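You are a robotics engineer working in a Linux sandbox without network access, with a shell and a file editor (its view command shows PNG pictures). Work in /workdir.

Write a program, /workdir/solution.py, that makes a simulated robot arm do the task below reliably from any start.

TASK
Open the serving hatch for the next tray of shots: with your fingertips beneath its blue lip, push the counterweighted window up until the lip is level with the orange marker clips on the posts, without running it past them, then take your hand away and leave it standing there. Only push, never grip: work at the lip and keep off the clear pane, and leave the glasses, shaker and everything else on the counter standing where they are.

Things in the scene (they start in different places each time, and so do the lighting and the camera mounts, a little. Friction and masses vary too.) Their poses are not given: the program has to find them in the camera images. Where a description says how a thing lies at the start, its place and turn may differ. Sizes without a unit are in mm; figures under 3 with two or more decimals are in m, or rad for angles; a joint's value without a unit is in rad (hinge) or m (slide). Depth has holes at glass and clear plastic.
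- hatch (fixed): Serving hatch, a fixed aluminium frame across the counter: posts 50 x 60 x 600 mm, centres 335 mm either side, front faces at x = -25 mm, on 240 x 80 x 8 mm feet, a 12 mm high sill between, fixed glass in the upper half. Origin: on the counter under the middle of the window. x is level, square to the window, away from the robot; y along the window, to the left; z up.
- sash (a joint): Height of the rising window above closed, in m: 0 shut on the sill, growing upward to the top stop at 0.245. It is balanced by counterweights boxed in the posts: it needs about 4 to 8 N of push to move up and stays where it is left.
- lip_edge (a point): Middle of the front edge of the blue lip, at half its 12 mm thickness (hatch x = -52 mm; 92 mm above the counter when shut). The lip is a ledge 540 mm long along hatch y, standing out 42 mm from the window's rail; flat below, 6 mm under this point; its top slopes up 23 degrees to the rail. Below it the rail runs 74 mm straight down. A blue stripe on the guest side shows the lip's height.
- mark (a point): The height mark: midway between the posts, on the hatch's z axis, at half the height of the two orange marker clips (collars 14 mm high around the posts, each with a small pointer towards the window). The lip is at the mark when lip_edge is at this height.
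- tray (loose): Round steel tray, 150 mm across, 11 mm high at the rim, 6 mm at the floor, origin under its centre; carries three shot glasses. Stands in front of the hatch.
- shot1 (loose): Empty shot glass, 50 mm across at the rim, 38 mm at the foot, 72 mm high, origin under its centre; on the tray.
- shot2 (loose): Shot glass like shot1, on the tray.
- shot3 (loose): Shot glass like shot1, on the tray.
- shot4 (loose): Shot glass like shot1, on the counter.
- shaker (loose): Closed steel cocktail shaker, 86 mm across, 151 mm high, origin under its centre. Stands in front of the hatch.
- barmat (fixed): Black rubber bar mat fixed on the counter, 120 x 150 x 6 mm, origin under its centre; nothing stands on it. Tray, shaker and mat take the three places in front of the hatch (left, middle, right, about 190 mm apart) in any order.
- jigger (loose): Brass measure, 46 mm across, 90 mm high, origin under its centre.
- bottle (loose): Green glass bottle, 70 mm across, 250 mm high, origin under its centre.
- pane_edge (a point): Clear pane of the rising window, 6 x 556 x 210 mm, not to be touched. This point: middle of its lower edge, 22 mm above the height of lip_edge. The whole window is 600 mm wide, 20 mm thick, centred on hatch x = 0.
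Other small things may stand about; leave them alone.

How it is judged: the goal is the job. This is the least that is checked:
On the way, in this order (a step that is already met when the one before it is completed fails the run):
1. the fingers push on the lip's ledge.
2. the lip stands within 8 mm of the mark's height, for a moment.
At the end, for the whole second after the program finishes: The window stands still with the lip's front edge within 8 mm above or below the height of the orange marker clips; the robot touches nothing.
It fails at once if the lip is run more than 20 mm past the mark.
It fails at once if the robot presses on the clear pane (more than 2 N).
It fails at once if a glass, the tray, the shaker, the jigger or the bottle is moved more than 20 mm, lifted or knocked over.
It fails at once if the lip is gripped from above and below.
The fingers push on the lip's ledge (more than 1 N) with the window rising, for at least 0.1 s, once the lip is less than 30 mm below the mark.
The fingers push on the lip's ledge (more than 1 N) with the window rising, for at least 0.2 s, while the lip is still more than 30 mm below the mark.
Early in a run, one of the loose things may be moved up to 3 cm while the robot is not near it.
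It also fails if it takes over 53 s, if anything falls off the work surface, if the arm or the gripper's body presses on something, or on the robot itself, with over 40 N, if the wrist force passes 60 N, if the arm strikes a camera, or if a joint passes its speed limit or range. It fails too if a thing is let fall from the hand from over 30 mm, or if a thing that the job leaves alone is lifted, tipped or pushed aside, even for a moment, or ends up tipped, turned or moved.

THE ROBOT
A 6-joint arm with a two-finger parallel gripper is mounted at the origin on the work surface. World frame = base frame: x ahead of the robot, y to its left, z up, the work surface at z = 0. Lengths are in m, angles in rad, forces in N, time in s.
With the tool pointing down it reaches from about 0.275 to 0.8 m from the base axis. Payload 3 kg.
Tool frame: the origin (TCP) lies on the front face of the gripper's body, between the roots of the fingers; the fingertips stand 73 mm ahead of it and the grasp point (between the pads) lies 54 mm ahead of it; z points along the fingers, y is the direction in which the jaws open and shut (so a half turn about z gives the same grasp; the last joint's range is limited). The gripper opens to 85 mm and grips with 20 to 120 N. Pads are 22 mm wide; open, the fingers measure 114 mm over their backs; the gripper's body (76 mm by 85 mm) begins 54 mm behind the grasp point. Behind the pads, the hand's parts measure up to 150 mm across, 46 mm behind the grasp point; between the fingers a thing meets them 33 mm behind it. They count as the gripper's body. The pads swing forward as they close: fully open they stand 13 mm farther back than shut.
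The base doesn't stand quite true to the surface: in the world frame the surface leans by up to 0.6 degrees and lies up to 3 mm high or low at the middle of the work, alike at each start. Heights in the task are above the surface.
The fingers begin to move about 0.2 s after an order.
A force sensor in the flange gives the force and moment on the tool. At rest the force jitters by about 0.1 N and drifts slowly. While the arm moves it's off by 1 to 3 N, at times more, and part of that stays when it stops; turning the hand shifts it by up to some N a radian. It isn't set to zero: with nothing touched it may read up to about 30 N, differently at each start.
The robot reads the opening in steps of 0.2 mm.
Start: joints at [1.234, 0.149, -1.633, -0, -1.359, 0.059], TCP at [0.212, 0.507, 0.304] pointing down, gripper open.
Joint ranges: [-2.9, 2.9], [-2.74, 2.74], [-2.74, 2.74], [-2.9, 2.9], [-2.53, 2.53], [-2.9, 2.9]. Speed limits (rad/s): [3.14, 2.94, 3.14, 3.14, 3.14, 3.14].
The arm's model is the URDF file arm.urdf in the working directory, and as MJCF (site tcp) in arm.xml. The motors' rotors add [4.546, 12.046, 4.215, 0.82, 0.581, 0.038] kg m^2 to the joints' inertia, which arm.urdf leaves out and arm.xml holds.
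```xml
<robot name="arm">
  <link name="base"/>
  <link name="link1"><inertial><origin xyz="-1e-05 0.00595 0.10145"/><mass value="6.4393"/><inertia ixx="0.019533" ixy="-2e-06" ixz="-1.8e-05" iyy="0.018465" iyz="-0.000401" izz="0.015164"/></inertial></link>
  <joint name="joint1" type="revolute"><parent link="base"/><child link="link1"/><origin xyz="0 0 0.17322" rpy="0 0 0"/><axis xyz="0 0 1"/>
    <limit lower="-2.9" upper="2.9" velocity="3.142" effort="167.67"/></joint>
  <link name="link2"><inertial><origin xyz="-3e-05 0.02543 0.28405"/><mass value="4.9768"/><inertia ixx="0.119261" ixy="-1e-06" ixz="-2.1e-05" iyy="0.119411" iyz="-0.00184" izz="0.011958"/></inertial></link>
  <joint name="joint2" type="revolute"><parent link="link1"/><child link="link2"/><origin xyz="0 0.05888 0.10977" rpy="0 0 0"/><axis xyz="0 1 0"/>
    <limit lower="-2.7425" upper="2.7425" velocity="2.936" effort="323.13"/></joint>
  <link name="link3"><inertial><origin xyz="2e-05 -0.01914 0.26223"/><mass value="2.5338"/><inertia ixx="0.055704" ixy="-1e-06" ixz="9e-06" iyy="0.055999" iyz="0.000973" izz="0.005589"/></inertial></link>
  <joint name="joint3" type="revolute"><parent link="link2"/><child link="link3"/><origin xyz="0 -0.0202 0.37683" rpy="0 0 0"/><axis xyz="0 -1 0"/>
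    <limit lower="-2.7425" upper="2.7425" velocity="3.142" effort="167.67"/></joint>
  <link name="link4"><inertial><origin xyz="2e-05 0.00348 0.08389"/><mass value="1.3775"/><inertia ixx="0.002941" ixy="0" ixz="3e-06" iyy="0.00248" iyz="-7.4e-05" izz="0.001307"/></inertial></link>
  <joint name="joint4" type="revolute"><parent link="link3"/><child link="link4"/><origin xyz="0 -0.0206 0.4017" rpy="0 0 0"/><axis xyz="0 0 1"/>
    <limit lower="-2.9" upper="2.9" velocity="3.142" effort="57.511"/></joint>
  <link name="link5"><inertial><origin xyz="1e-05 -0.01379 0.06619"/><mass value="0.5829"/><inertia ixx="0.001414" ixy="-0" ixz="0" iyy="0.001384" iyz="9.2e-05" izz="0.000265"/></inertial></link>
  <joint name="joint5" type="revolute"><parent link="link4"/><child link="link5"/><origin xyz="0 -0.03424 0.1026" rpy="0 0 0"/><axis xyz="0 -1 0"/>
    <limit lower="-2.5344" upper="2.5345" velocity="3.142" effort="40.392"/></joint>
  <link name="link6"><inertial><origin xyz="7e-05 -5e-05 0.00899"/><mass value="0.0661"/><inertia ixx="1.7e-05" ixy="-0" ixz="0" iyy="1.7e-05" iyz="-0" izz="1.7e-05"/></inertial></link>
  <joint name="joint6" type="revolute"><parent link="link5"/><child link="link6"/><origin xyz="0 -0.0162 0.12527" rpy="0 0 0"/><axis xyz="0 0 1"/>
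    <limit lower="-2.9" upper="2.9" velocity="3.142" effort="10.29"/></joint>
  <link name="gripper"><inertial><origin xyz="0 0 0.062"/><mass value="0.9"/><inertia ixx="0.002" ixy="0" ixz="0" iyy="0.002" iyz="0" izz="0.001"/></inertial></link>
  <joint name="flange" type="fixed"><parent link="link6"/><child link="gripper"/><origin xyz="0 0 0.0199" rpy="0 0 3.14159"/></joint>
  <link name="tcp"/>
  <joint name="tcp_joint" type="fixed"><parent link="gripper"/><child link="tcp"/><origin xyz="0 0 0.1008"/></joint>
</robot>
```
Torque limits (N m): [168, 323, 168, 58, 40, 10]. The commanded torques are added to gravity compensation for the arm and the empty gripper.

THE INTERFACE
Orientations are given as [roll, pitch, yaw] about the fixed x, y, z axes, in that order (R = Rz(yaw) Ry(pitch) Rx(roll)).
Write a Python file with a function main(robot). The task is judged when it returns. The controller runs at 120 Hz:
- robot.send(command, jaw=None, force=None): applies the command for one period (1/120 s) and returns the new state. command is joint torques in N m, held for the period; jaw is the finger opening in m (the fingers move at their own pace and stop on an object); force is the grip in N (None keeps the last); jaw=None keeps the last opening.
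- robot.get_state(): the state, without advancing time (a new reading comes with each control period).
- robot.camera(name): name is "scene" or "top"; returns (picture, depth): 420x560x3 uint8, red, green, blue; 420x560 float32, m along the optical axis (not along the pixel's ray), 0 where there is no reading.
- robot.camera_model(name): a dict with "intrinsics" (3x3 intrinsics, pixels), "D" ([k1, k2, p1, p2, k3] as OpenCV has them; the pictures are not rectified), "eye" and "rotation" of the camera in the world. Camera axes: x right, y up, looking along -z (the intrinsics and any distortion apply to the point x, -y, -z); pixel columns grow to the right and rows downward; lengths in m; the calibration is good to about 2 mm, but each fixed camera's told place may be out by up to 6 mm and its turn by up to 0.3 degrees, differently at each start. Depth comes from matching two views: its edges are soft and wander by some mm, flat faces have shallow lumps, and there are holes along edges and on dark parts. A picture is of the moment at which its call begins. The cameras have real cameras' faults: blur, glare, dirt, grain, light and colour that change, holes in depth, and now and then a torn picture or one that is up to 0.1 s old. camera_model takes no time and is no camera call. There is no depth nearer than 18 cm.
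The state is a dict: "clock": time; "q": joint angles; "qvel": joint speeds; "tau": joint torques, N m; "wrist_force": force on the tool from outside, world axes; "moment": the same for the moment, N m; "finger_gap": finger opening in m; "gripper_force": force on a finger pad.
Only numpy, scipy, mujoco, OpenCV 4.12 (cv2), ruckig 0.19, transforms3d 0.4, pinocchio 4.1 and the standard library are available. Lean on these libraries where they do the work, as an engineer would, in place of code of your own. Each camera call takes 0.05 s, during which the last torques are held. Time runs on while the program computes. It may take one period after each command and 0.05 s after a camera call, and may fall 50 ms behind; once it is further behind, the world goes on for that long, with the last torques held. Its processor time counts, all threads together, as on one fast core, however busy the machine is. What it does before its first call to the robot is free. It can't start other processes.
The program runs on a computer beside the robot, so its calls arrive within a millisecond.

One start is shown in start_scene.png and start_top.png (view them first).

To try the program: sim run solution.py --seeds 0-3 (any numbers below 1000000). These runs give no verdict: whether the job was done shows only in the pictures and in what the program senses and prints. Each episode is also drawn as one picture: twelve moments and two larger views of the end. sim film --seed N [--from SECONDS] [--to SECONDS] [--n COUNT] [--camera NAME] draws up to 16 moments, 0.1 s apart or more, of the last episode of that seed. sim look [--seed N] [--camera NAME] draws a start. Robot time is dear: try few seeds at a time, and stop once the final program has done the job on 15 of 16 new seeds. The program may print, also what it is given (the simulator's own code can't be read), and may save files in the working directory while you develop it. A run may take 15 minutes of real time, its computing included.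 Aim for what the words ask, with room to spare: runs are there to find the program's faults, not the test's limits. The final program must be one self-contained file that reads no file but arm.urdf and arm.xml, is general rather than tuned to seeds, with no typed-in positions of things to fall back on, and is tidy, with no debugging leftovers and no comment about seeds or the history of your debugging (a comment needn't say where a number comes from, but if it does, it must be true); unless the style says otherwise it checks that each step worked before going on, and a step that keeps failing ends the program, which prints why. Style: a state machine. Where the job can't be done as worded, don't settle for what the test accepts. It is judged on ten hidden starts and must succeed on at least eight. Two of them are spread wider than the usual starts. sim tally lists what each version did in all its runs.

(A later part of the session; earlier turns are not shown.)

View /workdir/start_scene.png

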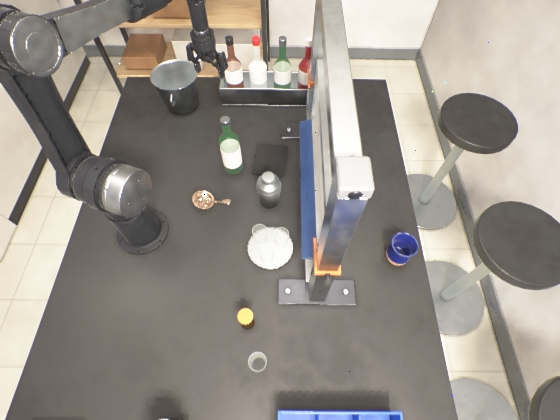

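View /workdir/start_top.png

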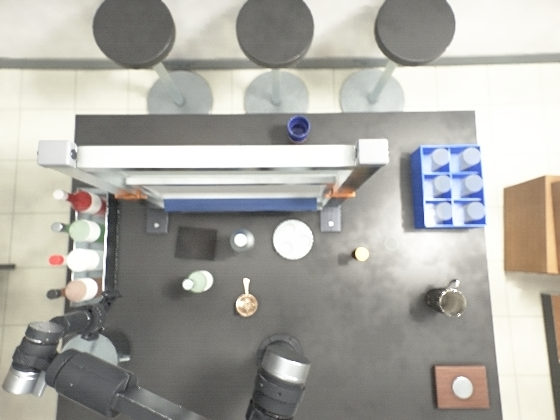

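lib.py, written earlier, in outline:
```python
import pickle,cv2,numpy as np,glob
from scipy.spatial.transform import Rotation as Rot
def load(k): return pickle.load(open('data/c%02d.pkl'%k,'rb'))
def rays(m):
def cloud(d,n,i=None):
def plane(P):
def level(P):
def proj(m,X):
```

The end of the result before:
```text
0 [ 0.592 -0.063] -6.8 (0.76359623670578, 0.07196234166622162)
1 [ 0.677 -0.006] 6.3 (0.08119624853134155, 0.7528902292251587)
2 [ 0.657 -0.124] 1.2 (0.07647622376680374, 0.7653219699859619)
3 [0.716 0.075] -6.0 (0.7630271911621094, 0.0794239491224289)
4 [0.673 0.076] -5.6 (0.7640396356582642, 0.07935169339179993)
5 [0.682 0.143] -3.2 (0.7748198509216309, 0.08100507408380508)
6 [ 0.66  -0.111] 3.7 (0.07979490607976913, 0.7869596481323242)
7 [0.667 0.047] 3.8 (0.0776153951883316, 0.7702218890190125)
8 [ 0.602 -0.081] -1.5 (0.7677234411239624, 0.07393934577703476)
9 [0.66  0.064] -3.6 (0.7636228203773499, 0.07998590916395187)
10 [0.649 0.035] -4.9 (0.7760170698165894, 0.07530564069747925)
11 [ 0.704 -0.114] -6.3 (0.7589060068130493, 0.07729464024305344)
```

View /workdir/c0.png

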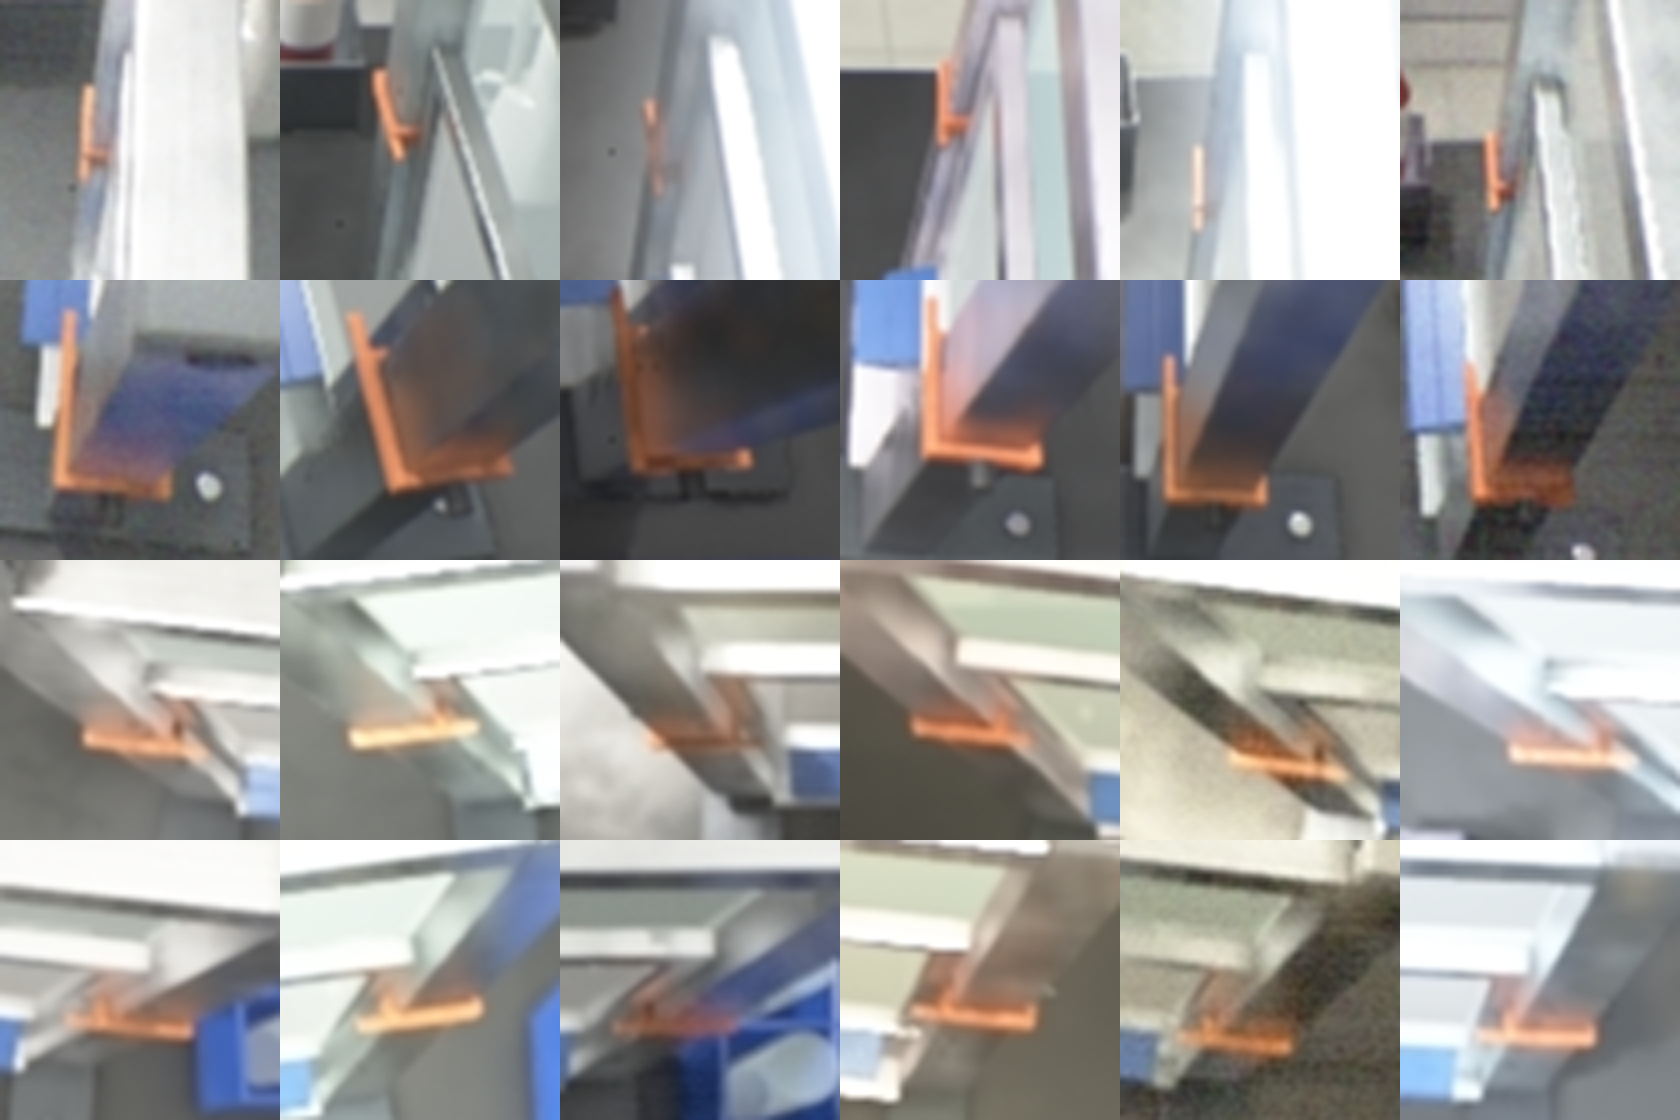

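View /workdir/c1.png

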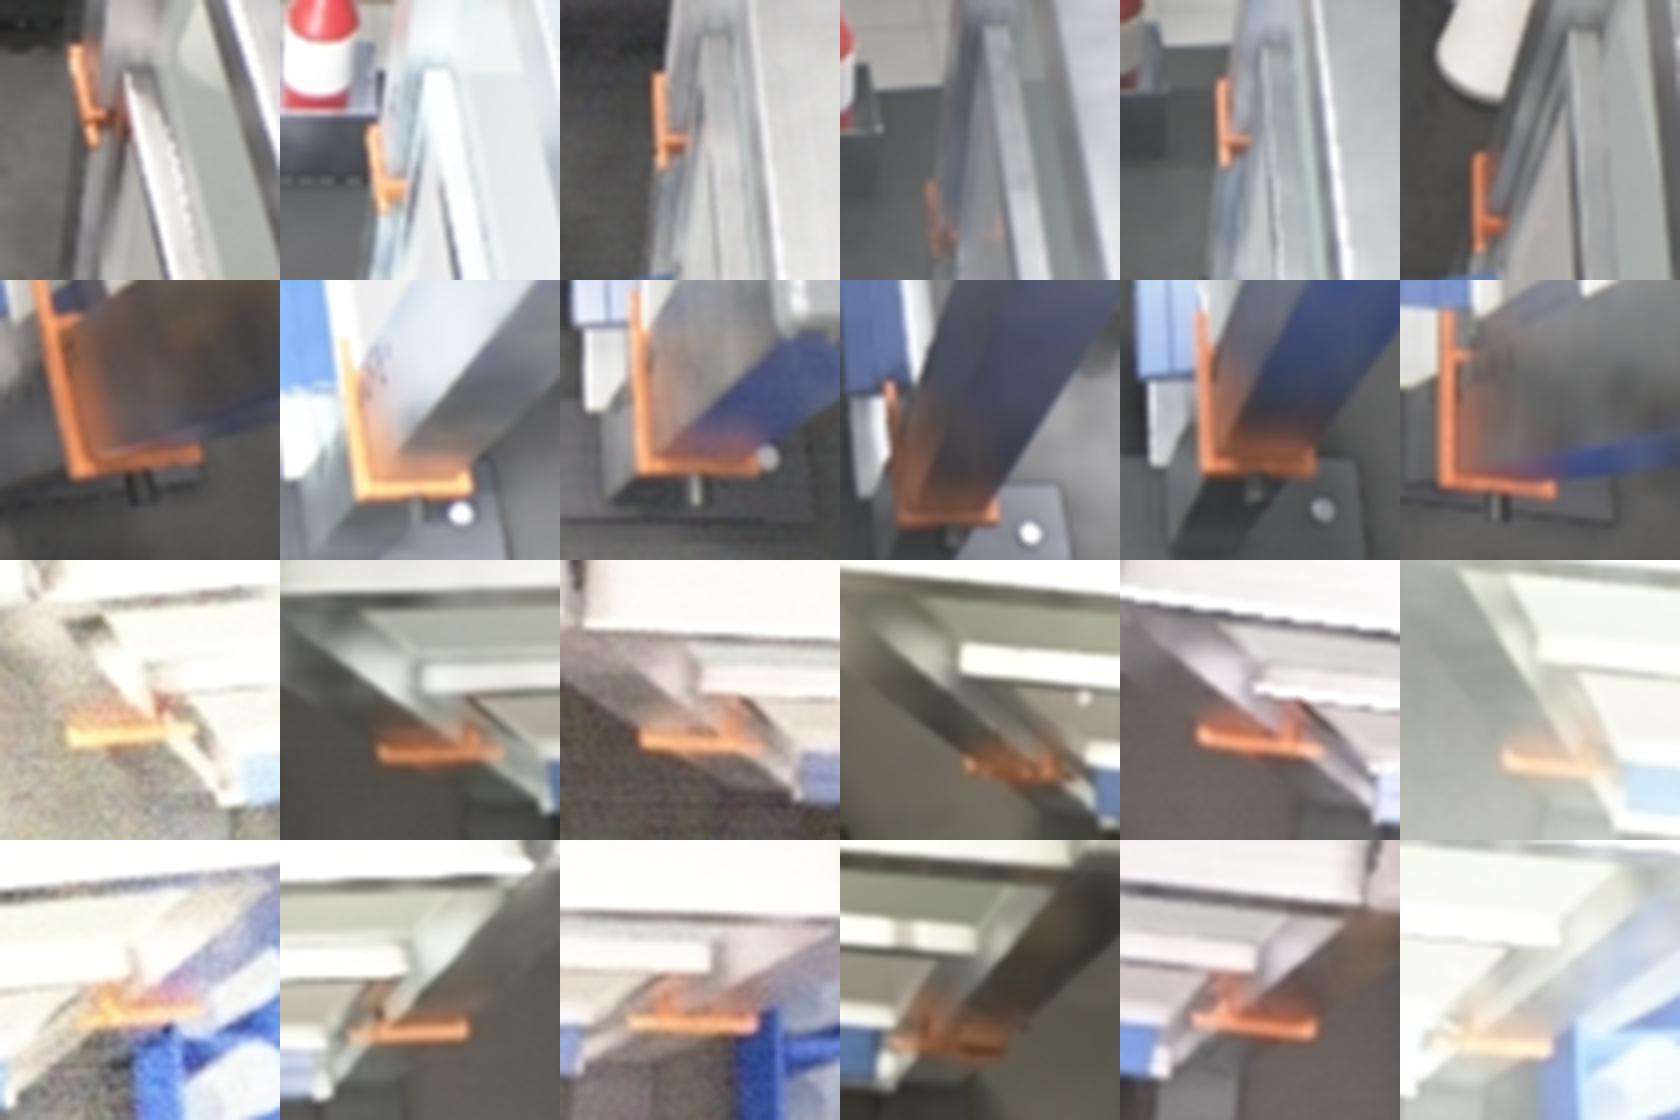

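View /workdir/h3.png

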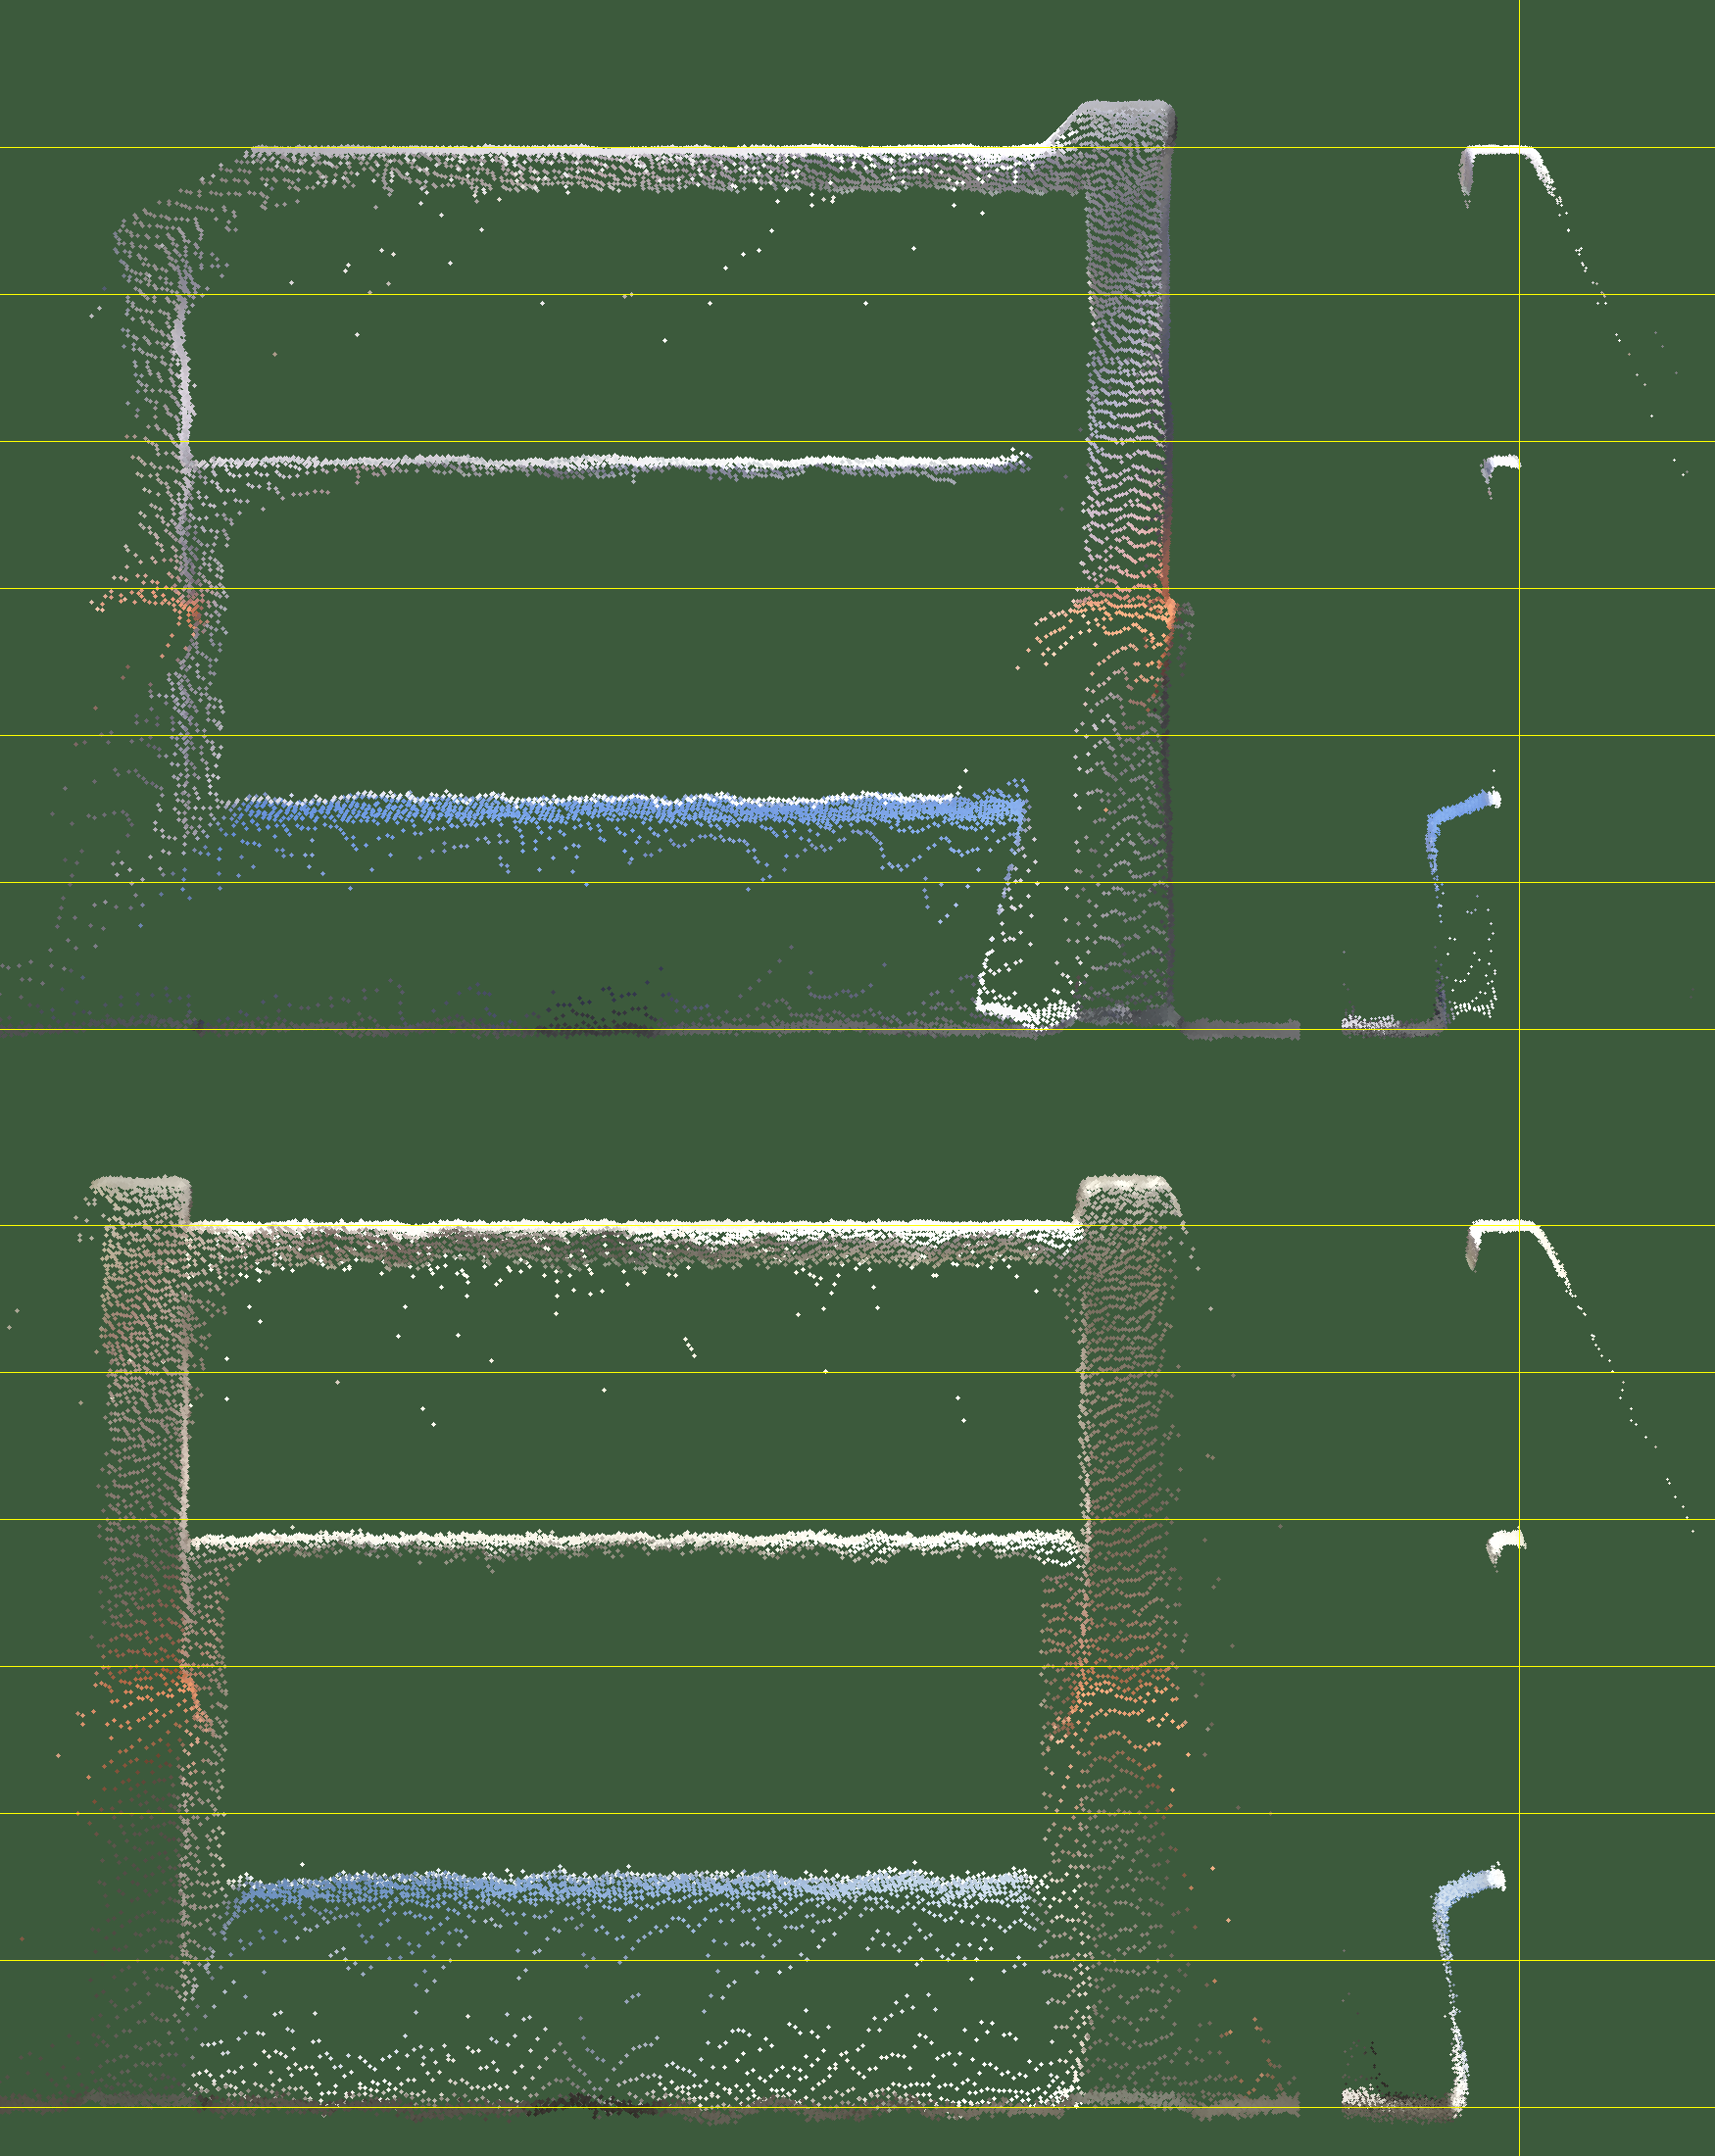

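```bash
cd /workdir; sim look --seed 3 --camera nope; sim look --seed 3; ls -la pics; cat > a.py <<'E'
from lib import *
import warnings; warnings.simplefilter('ignore')
from scipy.optimize import least_squares
np.set_printoptions(precision=1,suppress=True,linewidth=170)
for k in range(12):
    d=load(k); c,yaw,wh=rough(d); Rh=Rot.from_euler('z',yaw).as_matrix()
    for n in('scene','top'):
        P0=cloud(d,n); pl=plane(P0)[0]; P,_,_=level(P0); H=(P-[*c,0])@Rh; x,y,z=H.reshape(-1,3).T
        med=lambda v,s: np.median(v[s])*1e3 if s.sum()>5 else np.nan
        post=(z>.1)&(z<.55); beam=(abs(y)<.27)&(abs(z-.6)<.012)&(abs(x+.01)<.012)
        o=[pl[2]*1e3,med(z,beam),med(z,beam&(y>.1)),med(z,beam&(y<-.1)),med(z,(abs(abs(y)-.335)<.015)&(z>.61)&(abs(x+.01)<.012)),
           med(x,post&(abs(y-.335)<.015)&(abs(x+.035)<.02)),med(x,post&(abs(y+.335)<.015)&(abs(x+.035)<.02)),
           med(x,(abs(y)<.27)&(abs(z-.58)<.008)&(abs(x+.035)<.02)),
           med(y,(z>.42)&(z<.55)&(abs(y-.305)<.02)&(abs(x+.01)<.012)),med(y,(z>.42)&(z<.55)&(abs(y+.305)<.02)&(abs(x+.01)<.012)),med(y,post&(abs(y+.365)<.02)&(abs(x+.01)<.012)),
           med(z,(abs(y)<.2)&(z>.07)&(z<.2)&(abs(x+.04)<.012)),med(z,(abs(y)<.2)&(z>.3)&(z<.5)&(abs(x+.01)<.006))]
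        print(k,n[:3],np.array(o))
E
python3 a.py
```

```text
picture: /workdir/pics/look_2.png
total 280
drwxr-xr-x 2 agent agent   4096 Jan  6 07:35 .
drwxr-xr-x 4 agent agent   4096 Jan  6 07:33 ..
-rw-r--r-- 1 agent agent 277535 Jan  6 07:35 look_2.png
0 sce [   5.9  600.6  601.   600.7  631.4  -45.   -43.   -42.4    nan    nan -366.9  131.5    nan]
0 top [   2.9  599.3  599.3  599.4  629.8  -31.4  -31.7  -32.5  306.6 -302.9 -379.2  131.5  370. ]
1 sce [  -1.5  600.5  600.3  600.7  631.4  -28.3  -28.2  -28.3  308.7    nan -365.   130.2  369.8]
1 top [   7.6  595.1  594.8  595.1  625.9  -33.   -34.3  -33.7  311.9 -293.7 -366.9  131.7  368.3]
2 sce [   3.8  596.8  597.2  596.6  627.   -30.2  -30.6  -30.4  319.1    nan -351.2  141.2  377.1]
2 top [  13.7  595.   594.9  594.9  625.3  -31.   -31.6  -32.2  313.9 -294.  -374.   140.3  376.8]
3 sce [   7.3  598.3  598.1  598.6  628.6  -39.   -33.4  -35.5  307.9    nan -360.6  149.6  386.2]
3 top [  -4.4  599.3  599.   599.7  630.1  -32.1  -31.1  -32.2  306.9 -303.1 -368.4  147.9  386. ]
4 sce [   2.6  599.1  597.8  599.2  629.5  -45.8  -44.5  -45.3    nan    nan -362.   124.1    nan]
4 top [   6.9  598.4  598.2  598.8  628.7  -35.3  -36.3  -35.4  304.9 -306.2 -372.8  120.3  356.4]
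5 sce [  -0.4  600.3  600.3  600.1  631.   -41.1  -34.3  -36.4  298.8    nan -372.8  109.5  345. ]
5 top [  -3.4  600.1  600.   600.2  630.5  -34.2  -34.4  -34.   298.5 -312.4 -380.5  107.6  345.6]
6 sce [   3.   600.4  600.7  600.4  630.9  -37.   -42.   -42.8  322.9    nan -350.7  110.   344.1]
6 top [  -2.3  601.1  601.6  600.9  631.3  -32.8  -33.8  -33.8  316.9 -295.3 -379.8  106.5  345.1]
7 sce [   5.4  595.6  595.7  595.5  625.5  -31.1  -29.3  -29.5  299.9    nan -365.1  107.1  345.3]
7 top [   4.   598.9  598.9  598.9  629.3  -32.2  -33.7  -34.1  304.7 -303.  -373.3  110.9  348.2]
8 sce [   6.9  598.1  598.   598.2  629.   -29.9  -29.5  -29.8  312.1    nan -356.3  137.6  374.4]
8 top [   2.3  599.5  599.3  599.6  630.   -31.1  -32.1  -31.3  311.8 -301.6    nan  138.4  376.5]
9 sce [   6.6  597.   596.8  597.1  627.9  -36.1  -39.2  -37.5  304.7    nan -366.1  146.2  381.6]
9 top [   1.1  599.2  599.2  599.3  629.3  -33.8  -33.1  -34.3  302.5 -306.7 -372.6  146.1  383.5]
10 sce [   1.   602.2  601.8  602.3  633.1  -31.4  -29.7  -31.1  313.9    nan -360.3  126.   365.3]
10 top [  -2.4  600.1  600.   600.3  630.7  -32.9  -33.7  -33.1  306.5 -306.2    nan  125.5  364.8]
11 sce [   5.9  595.3  595.5  595.2  625.6  -32.1  -32.3  -31.4  306.4    nan -361.   150.6  387.6]
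11 top [   8.7  596.   596.   596.2  626.4  -33.9  -34.3  -34.2  309.1 -296.1 -370.7  152.   388.8]
refused: cameras: scene, top
```

```bash
cd /workdir; cat >> lib.py <<'E'
from scipy.optimize import least_squares
FACES=[(2,0,(-.5,-.5,-.012),(.15,.5,.012)),(2,.6,(-.015,-.27,.585),(.015,.27,.615)),
 (0,-.025,(-.045,.315,.05),(-.005,.355,.56)),(0,-.025,(-.045,-.355,.05),(-.005,-.315,.56)),(0,-.025,(-.045,-.28,.568),(-.005,.28,.588)),
 (1,.305,(-.015,.285,.42),(.012,.325,.55)),(1,-.305,(-.015,-.325,.42),(.012,-.285,.55)),(1,-.365,(-.015,-.385,.05),(.015,-.345,.56))]
def register(d,n,c,yaw):
    m=d[n+'_m']; P=cloud(d,n); _,R0,o=level(P); V=(P-m['eye']).reshape(-1,3); V=V[np.isfinite(V[:,0])]
    Rh=Rot.from_euler('z',-yaw).as_matrix(); R=Rh@R0; e=Rh@(R0@(m['eye']-o)+[.5,0,0]-[*c,0]); s=1.
    for it in range(6):
        W=s*V@R.T; H=W+e; A=[];b=[];cnt=[]
        for ax,val,lo,hi in FACES:
            sel=np.all((H>lo)&(H<hi),1)
            if ax==1 and (e[1]-val)*(1 if val==-.305 else -1)<0.03: sel[:]=False
            cnt.append(sel.sum())
            if sel.sum()<10: continue
            nrm=np.eye(3)[ax]; r=H[sel,ax]-val; w=1/np.sqrt(1+(r/.003)**2)*min(1,np.sqrt((3000 if val==0 else 500)/sel.sum()))
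            A.append(np.c_[np.cross(W[sel],nrm),np.tile(nrm,(len(r),1)),W[sel,ax]]*w[:,None]); b.append(-r*w)
        A=np.vstack(A);b=np.concatenate(b); x=np.linalg.solve(A.T@A+1e-3*np.eye(7),A.T@b)
        R=Rot.from_rotvec(x[:3]).as_matrix()@R; e=e+x[3:6]; s*=1+x[6]
    return R,e,s,cnt   # hatch = e + s R (P-eye)
def toworld(m,reg,H): return (H-reg[1])@reg[0]+m['eye']
E
cat > a.py <<'E'
from lib import *
import warnings; warnings.simplefilter('ignore')
np.set_printoptions(precision=1,suppress=True,linewidth=170)
regs={}
for k in range(12):
    d=load(k); c,yaw,wh=rough(d); c=c-.009*np.array([np.cos(yaw),np.sin(yaw)])
    for n in('scene','top'):
        reg=register(d,n,c,yaw); m=d[n+'_m']; regs[k,n]=reg
        H=(cloud(d,n)-m['eye'])*reg[2]@reg[0].T+reg[1]; x,y,z=H.reshape(-1,3).T
        med=lambda v,s: np.median(v[s])*1e3 if s.sum()>5 else np.nan
        print(k,n[:3],toworld(m,reg,np.array([-.052,0,.1]))*1e3,np.degrees(Rot.from_matrix(reg[0].T).as_euler('xyz')).round(2),'s %.4f'%reg[2],np.array([med(z-(x+.052)*.4245-.006,(abs(y)<.22)&(z>.07)&(z<.2)&(abs(x+.031)<.012)),med(z,(abs(y)<.2)&(z>.3)&(z<.5)&(abs(x)<.006))-252]),np.array(reg[3]))
pickle.dump(regs,open('data/regs.pkl','wb'))
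for name,ks in(('o0',(0,1,4)),):
  rows=[]
  for k in ks:
    d=load(k); row=[]
    for n,b in(('scene',(270,0,490,400)),('top',(50,60,500,260))):
        m=d[n+'_m']; im=np.mean([f[0] for f in d[n]],0).astype('uint8')[:,:,::-1]; im=cv2.resize(im,None,fx=4,fy=4,interpolation=cv2.INTER_CUBIC)
        def line(a,b):
            p=proj(m,toworld(m,regs[k,n],np.linspace(a,b,30))); p=(p+.5)*4-.5
            cv2.polylines(im,[(p*16).astype('i4')],False,(0,0,255),1,cv2.LINE_AA,4)
        for x in(-.025,.025):
            line((x,-.305,.6),(x,.305,.6))
            for y in(-.365,-.305,.305,.365): line((x,y,0),(x,y,.6))
        for y in (-.335,.335):
          for s in(-.04,.04): line((-.12,y+s,.008),(.12,y+s,.008))
          line((-.12,y-.04,.008),(-.12,y+.04,.008))
        im=im[b[1]*4:b[3]*4,b[0]*4:b[2]*4]
        row.append(im if n=='top' else np.rot90(im))
    rows.append(row)
  cv2.imwrite('o0.png',np.vstack([r[0] for r in rows[:2]]));cv2.imwrite('o1.png',np.vstack([r[1] for r in rows[:2]]))
E
python3 a.py
```

View /workdir/o0.png

View /workdir/o1.png

```text
0 sce [524.1 -57.6 106.1] [ 0.5  0.1 -6.8] s 0.9997 [117.5   nan] [40698  3975    23   124   172     0     0   608]
0 top [533.4 -55.  101.5] [ 0.5 -0.2 -6.9] s 1.0009 [117.6 118.6] [31315  3440   522   462   531    84    74     0]
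1 sce [620.3 -13.6 101.3] [ 0.5 -0.2  6.2] s 0.9970 [118.2 119.3] [43514  3348   562  1979  1274   323     0   840]
1 top [617.   -4.9  97.4] [ 0.6 -0.2  6.1] s 1.0078 [118.  119.3] [30101  3069   718   630   819   113   110     0]
2 sce [ 598.2 -111.4   99.7] [ 0.2 -0.4  1.4] s 1.0038 [128.4 127.9] [39480  4362   475  1421   989   207     0   331]
2 top [ 600.3 -116.5  102.5] [ 0.1 -0.2  1.2] s 1.0087 [127.8 127.9] [28799  3272   622   639   736    86   146     0]
3 sce [654.3  84.8 105.2] [ 0.4  0.  -5.6] s 1.0027 [134.4 135.2] [36219  2920   330  1043   695   171     0  1207]
3 top [657.7  81.9  95.7] [ 0.3 -0.1 -6. ] s 1.0006 [134.3 135. ] [30162  2968   718   710   805   160    70     0]
4 sce [600.8  85.2 102.3] [ 0.6 -0.2 -5.6] s 1.0015 [104.8 104.1] [35333  2706   194   620   318    25     0  1144]
4 top [607.9  81.4 106.8] [ 0.4 -0.2 -5.7] s 1.0004 [104.7 105.5] [30277  3170   678   593   726   148    67     0]
5 sce [616.9 138.  101.2] [ 0.3 -0.1 -2.7] s 0.9994 [93.2 92.7] [32527  2124   272   789   508   158     0  1275]
5 top [619.3 138.5  99. ] [ 0.4 -0.2 -3.2] s 0.9991 [93.1 93.6] [29728  3280   747   660   828   169    55     0]
6 sce [587.5 -98.7 103.6] [ 0.6 -0.3  3.9] s 0.9988 [91.2 93.1] [39112  4578   513  1794  1210   251     0     0]
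6 top [ 597.7 -103.7  100.5] [ 0.3 -0.3  3.7] s 0.9979 [92.2 92.6] [28770  3126   661   611   672    79   137     0]
7 sce [610.9  44.4  98.7] [ 0.1 -0.4  3.9] s 1.0074 [95.2 96.7] [39869  3103   454  1389   871   263     0  1120]
7 top [606.2  43.3 102.7] [ 0.3 -0.3  3.7] s 1.0014 [96.5 97.1] [30365  3347   692   591   668   124   104     0]
8 sce [545.3 -71.6 103.6] [ 0.4 -0.3 -1.5] s 1.0029 [124.9 125.1] [40027  4041   296   856   496    36     0   615]
8 top [542.2 -75.1 102.4] [ 0.2 -0.2 -1.6] s 0.9996 [124.4 125.5] [30277  3382   466   488   546    64   104     0]
9 sce [596.2  67.4 102.6] [ 0.4  0.1 -3.9] s 1.0041 [130.4 131.2] [37306  2614   291   939   541   138     0  1283]
9 top [598.4  64.9 101.1] [ 0.3 -0.3 -3.5] s 1.0006 [131.4 132.2] [30709  3195   673   683   712   149    65     0]
10 sce [590.   42.4 106. ] [ 0.5 -0.3 -4.8] s 0.9957 [112.2 112.9] [38008  3093   256   812   509    62     0  1083]
10 top [587.1  39.3 100.3] [ 0.6 -0.  -5. ] s 0.9980 [111.2 113.3] [29542  3236   594   524   619   133    59     0]
11 sce [ 646.5 -102.9   98.9] [ 0.3 -0.1 -6.3] s 1.0063 [138. 139.] [41103  4719   561  1689  1197   270     0   354]
11 top [ 646.4 -102.    99.3] [ 0.2 -0.1 -6.3] s 1.0068 [138.3 139.5] [29237  3056   707   760   827   106   155     0]
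```

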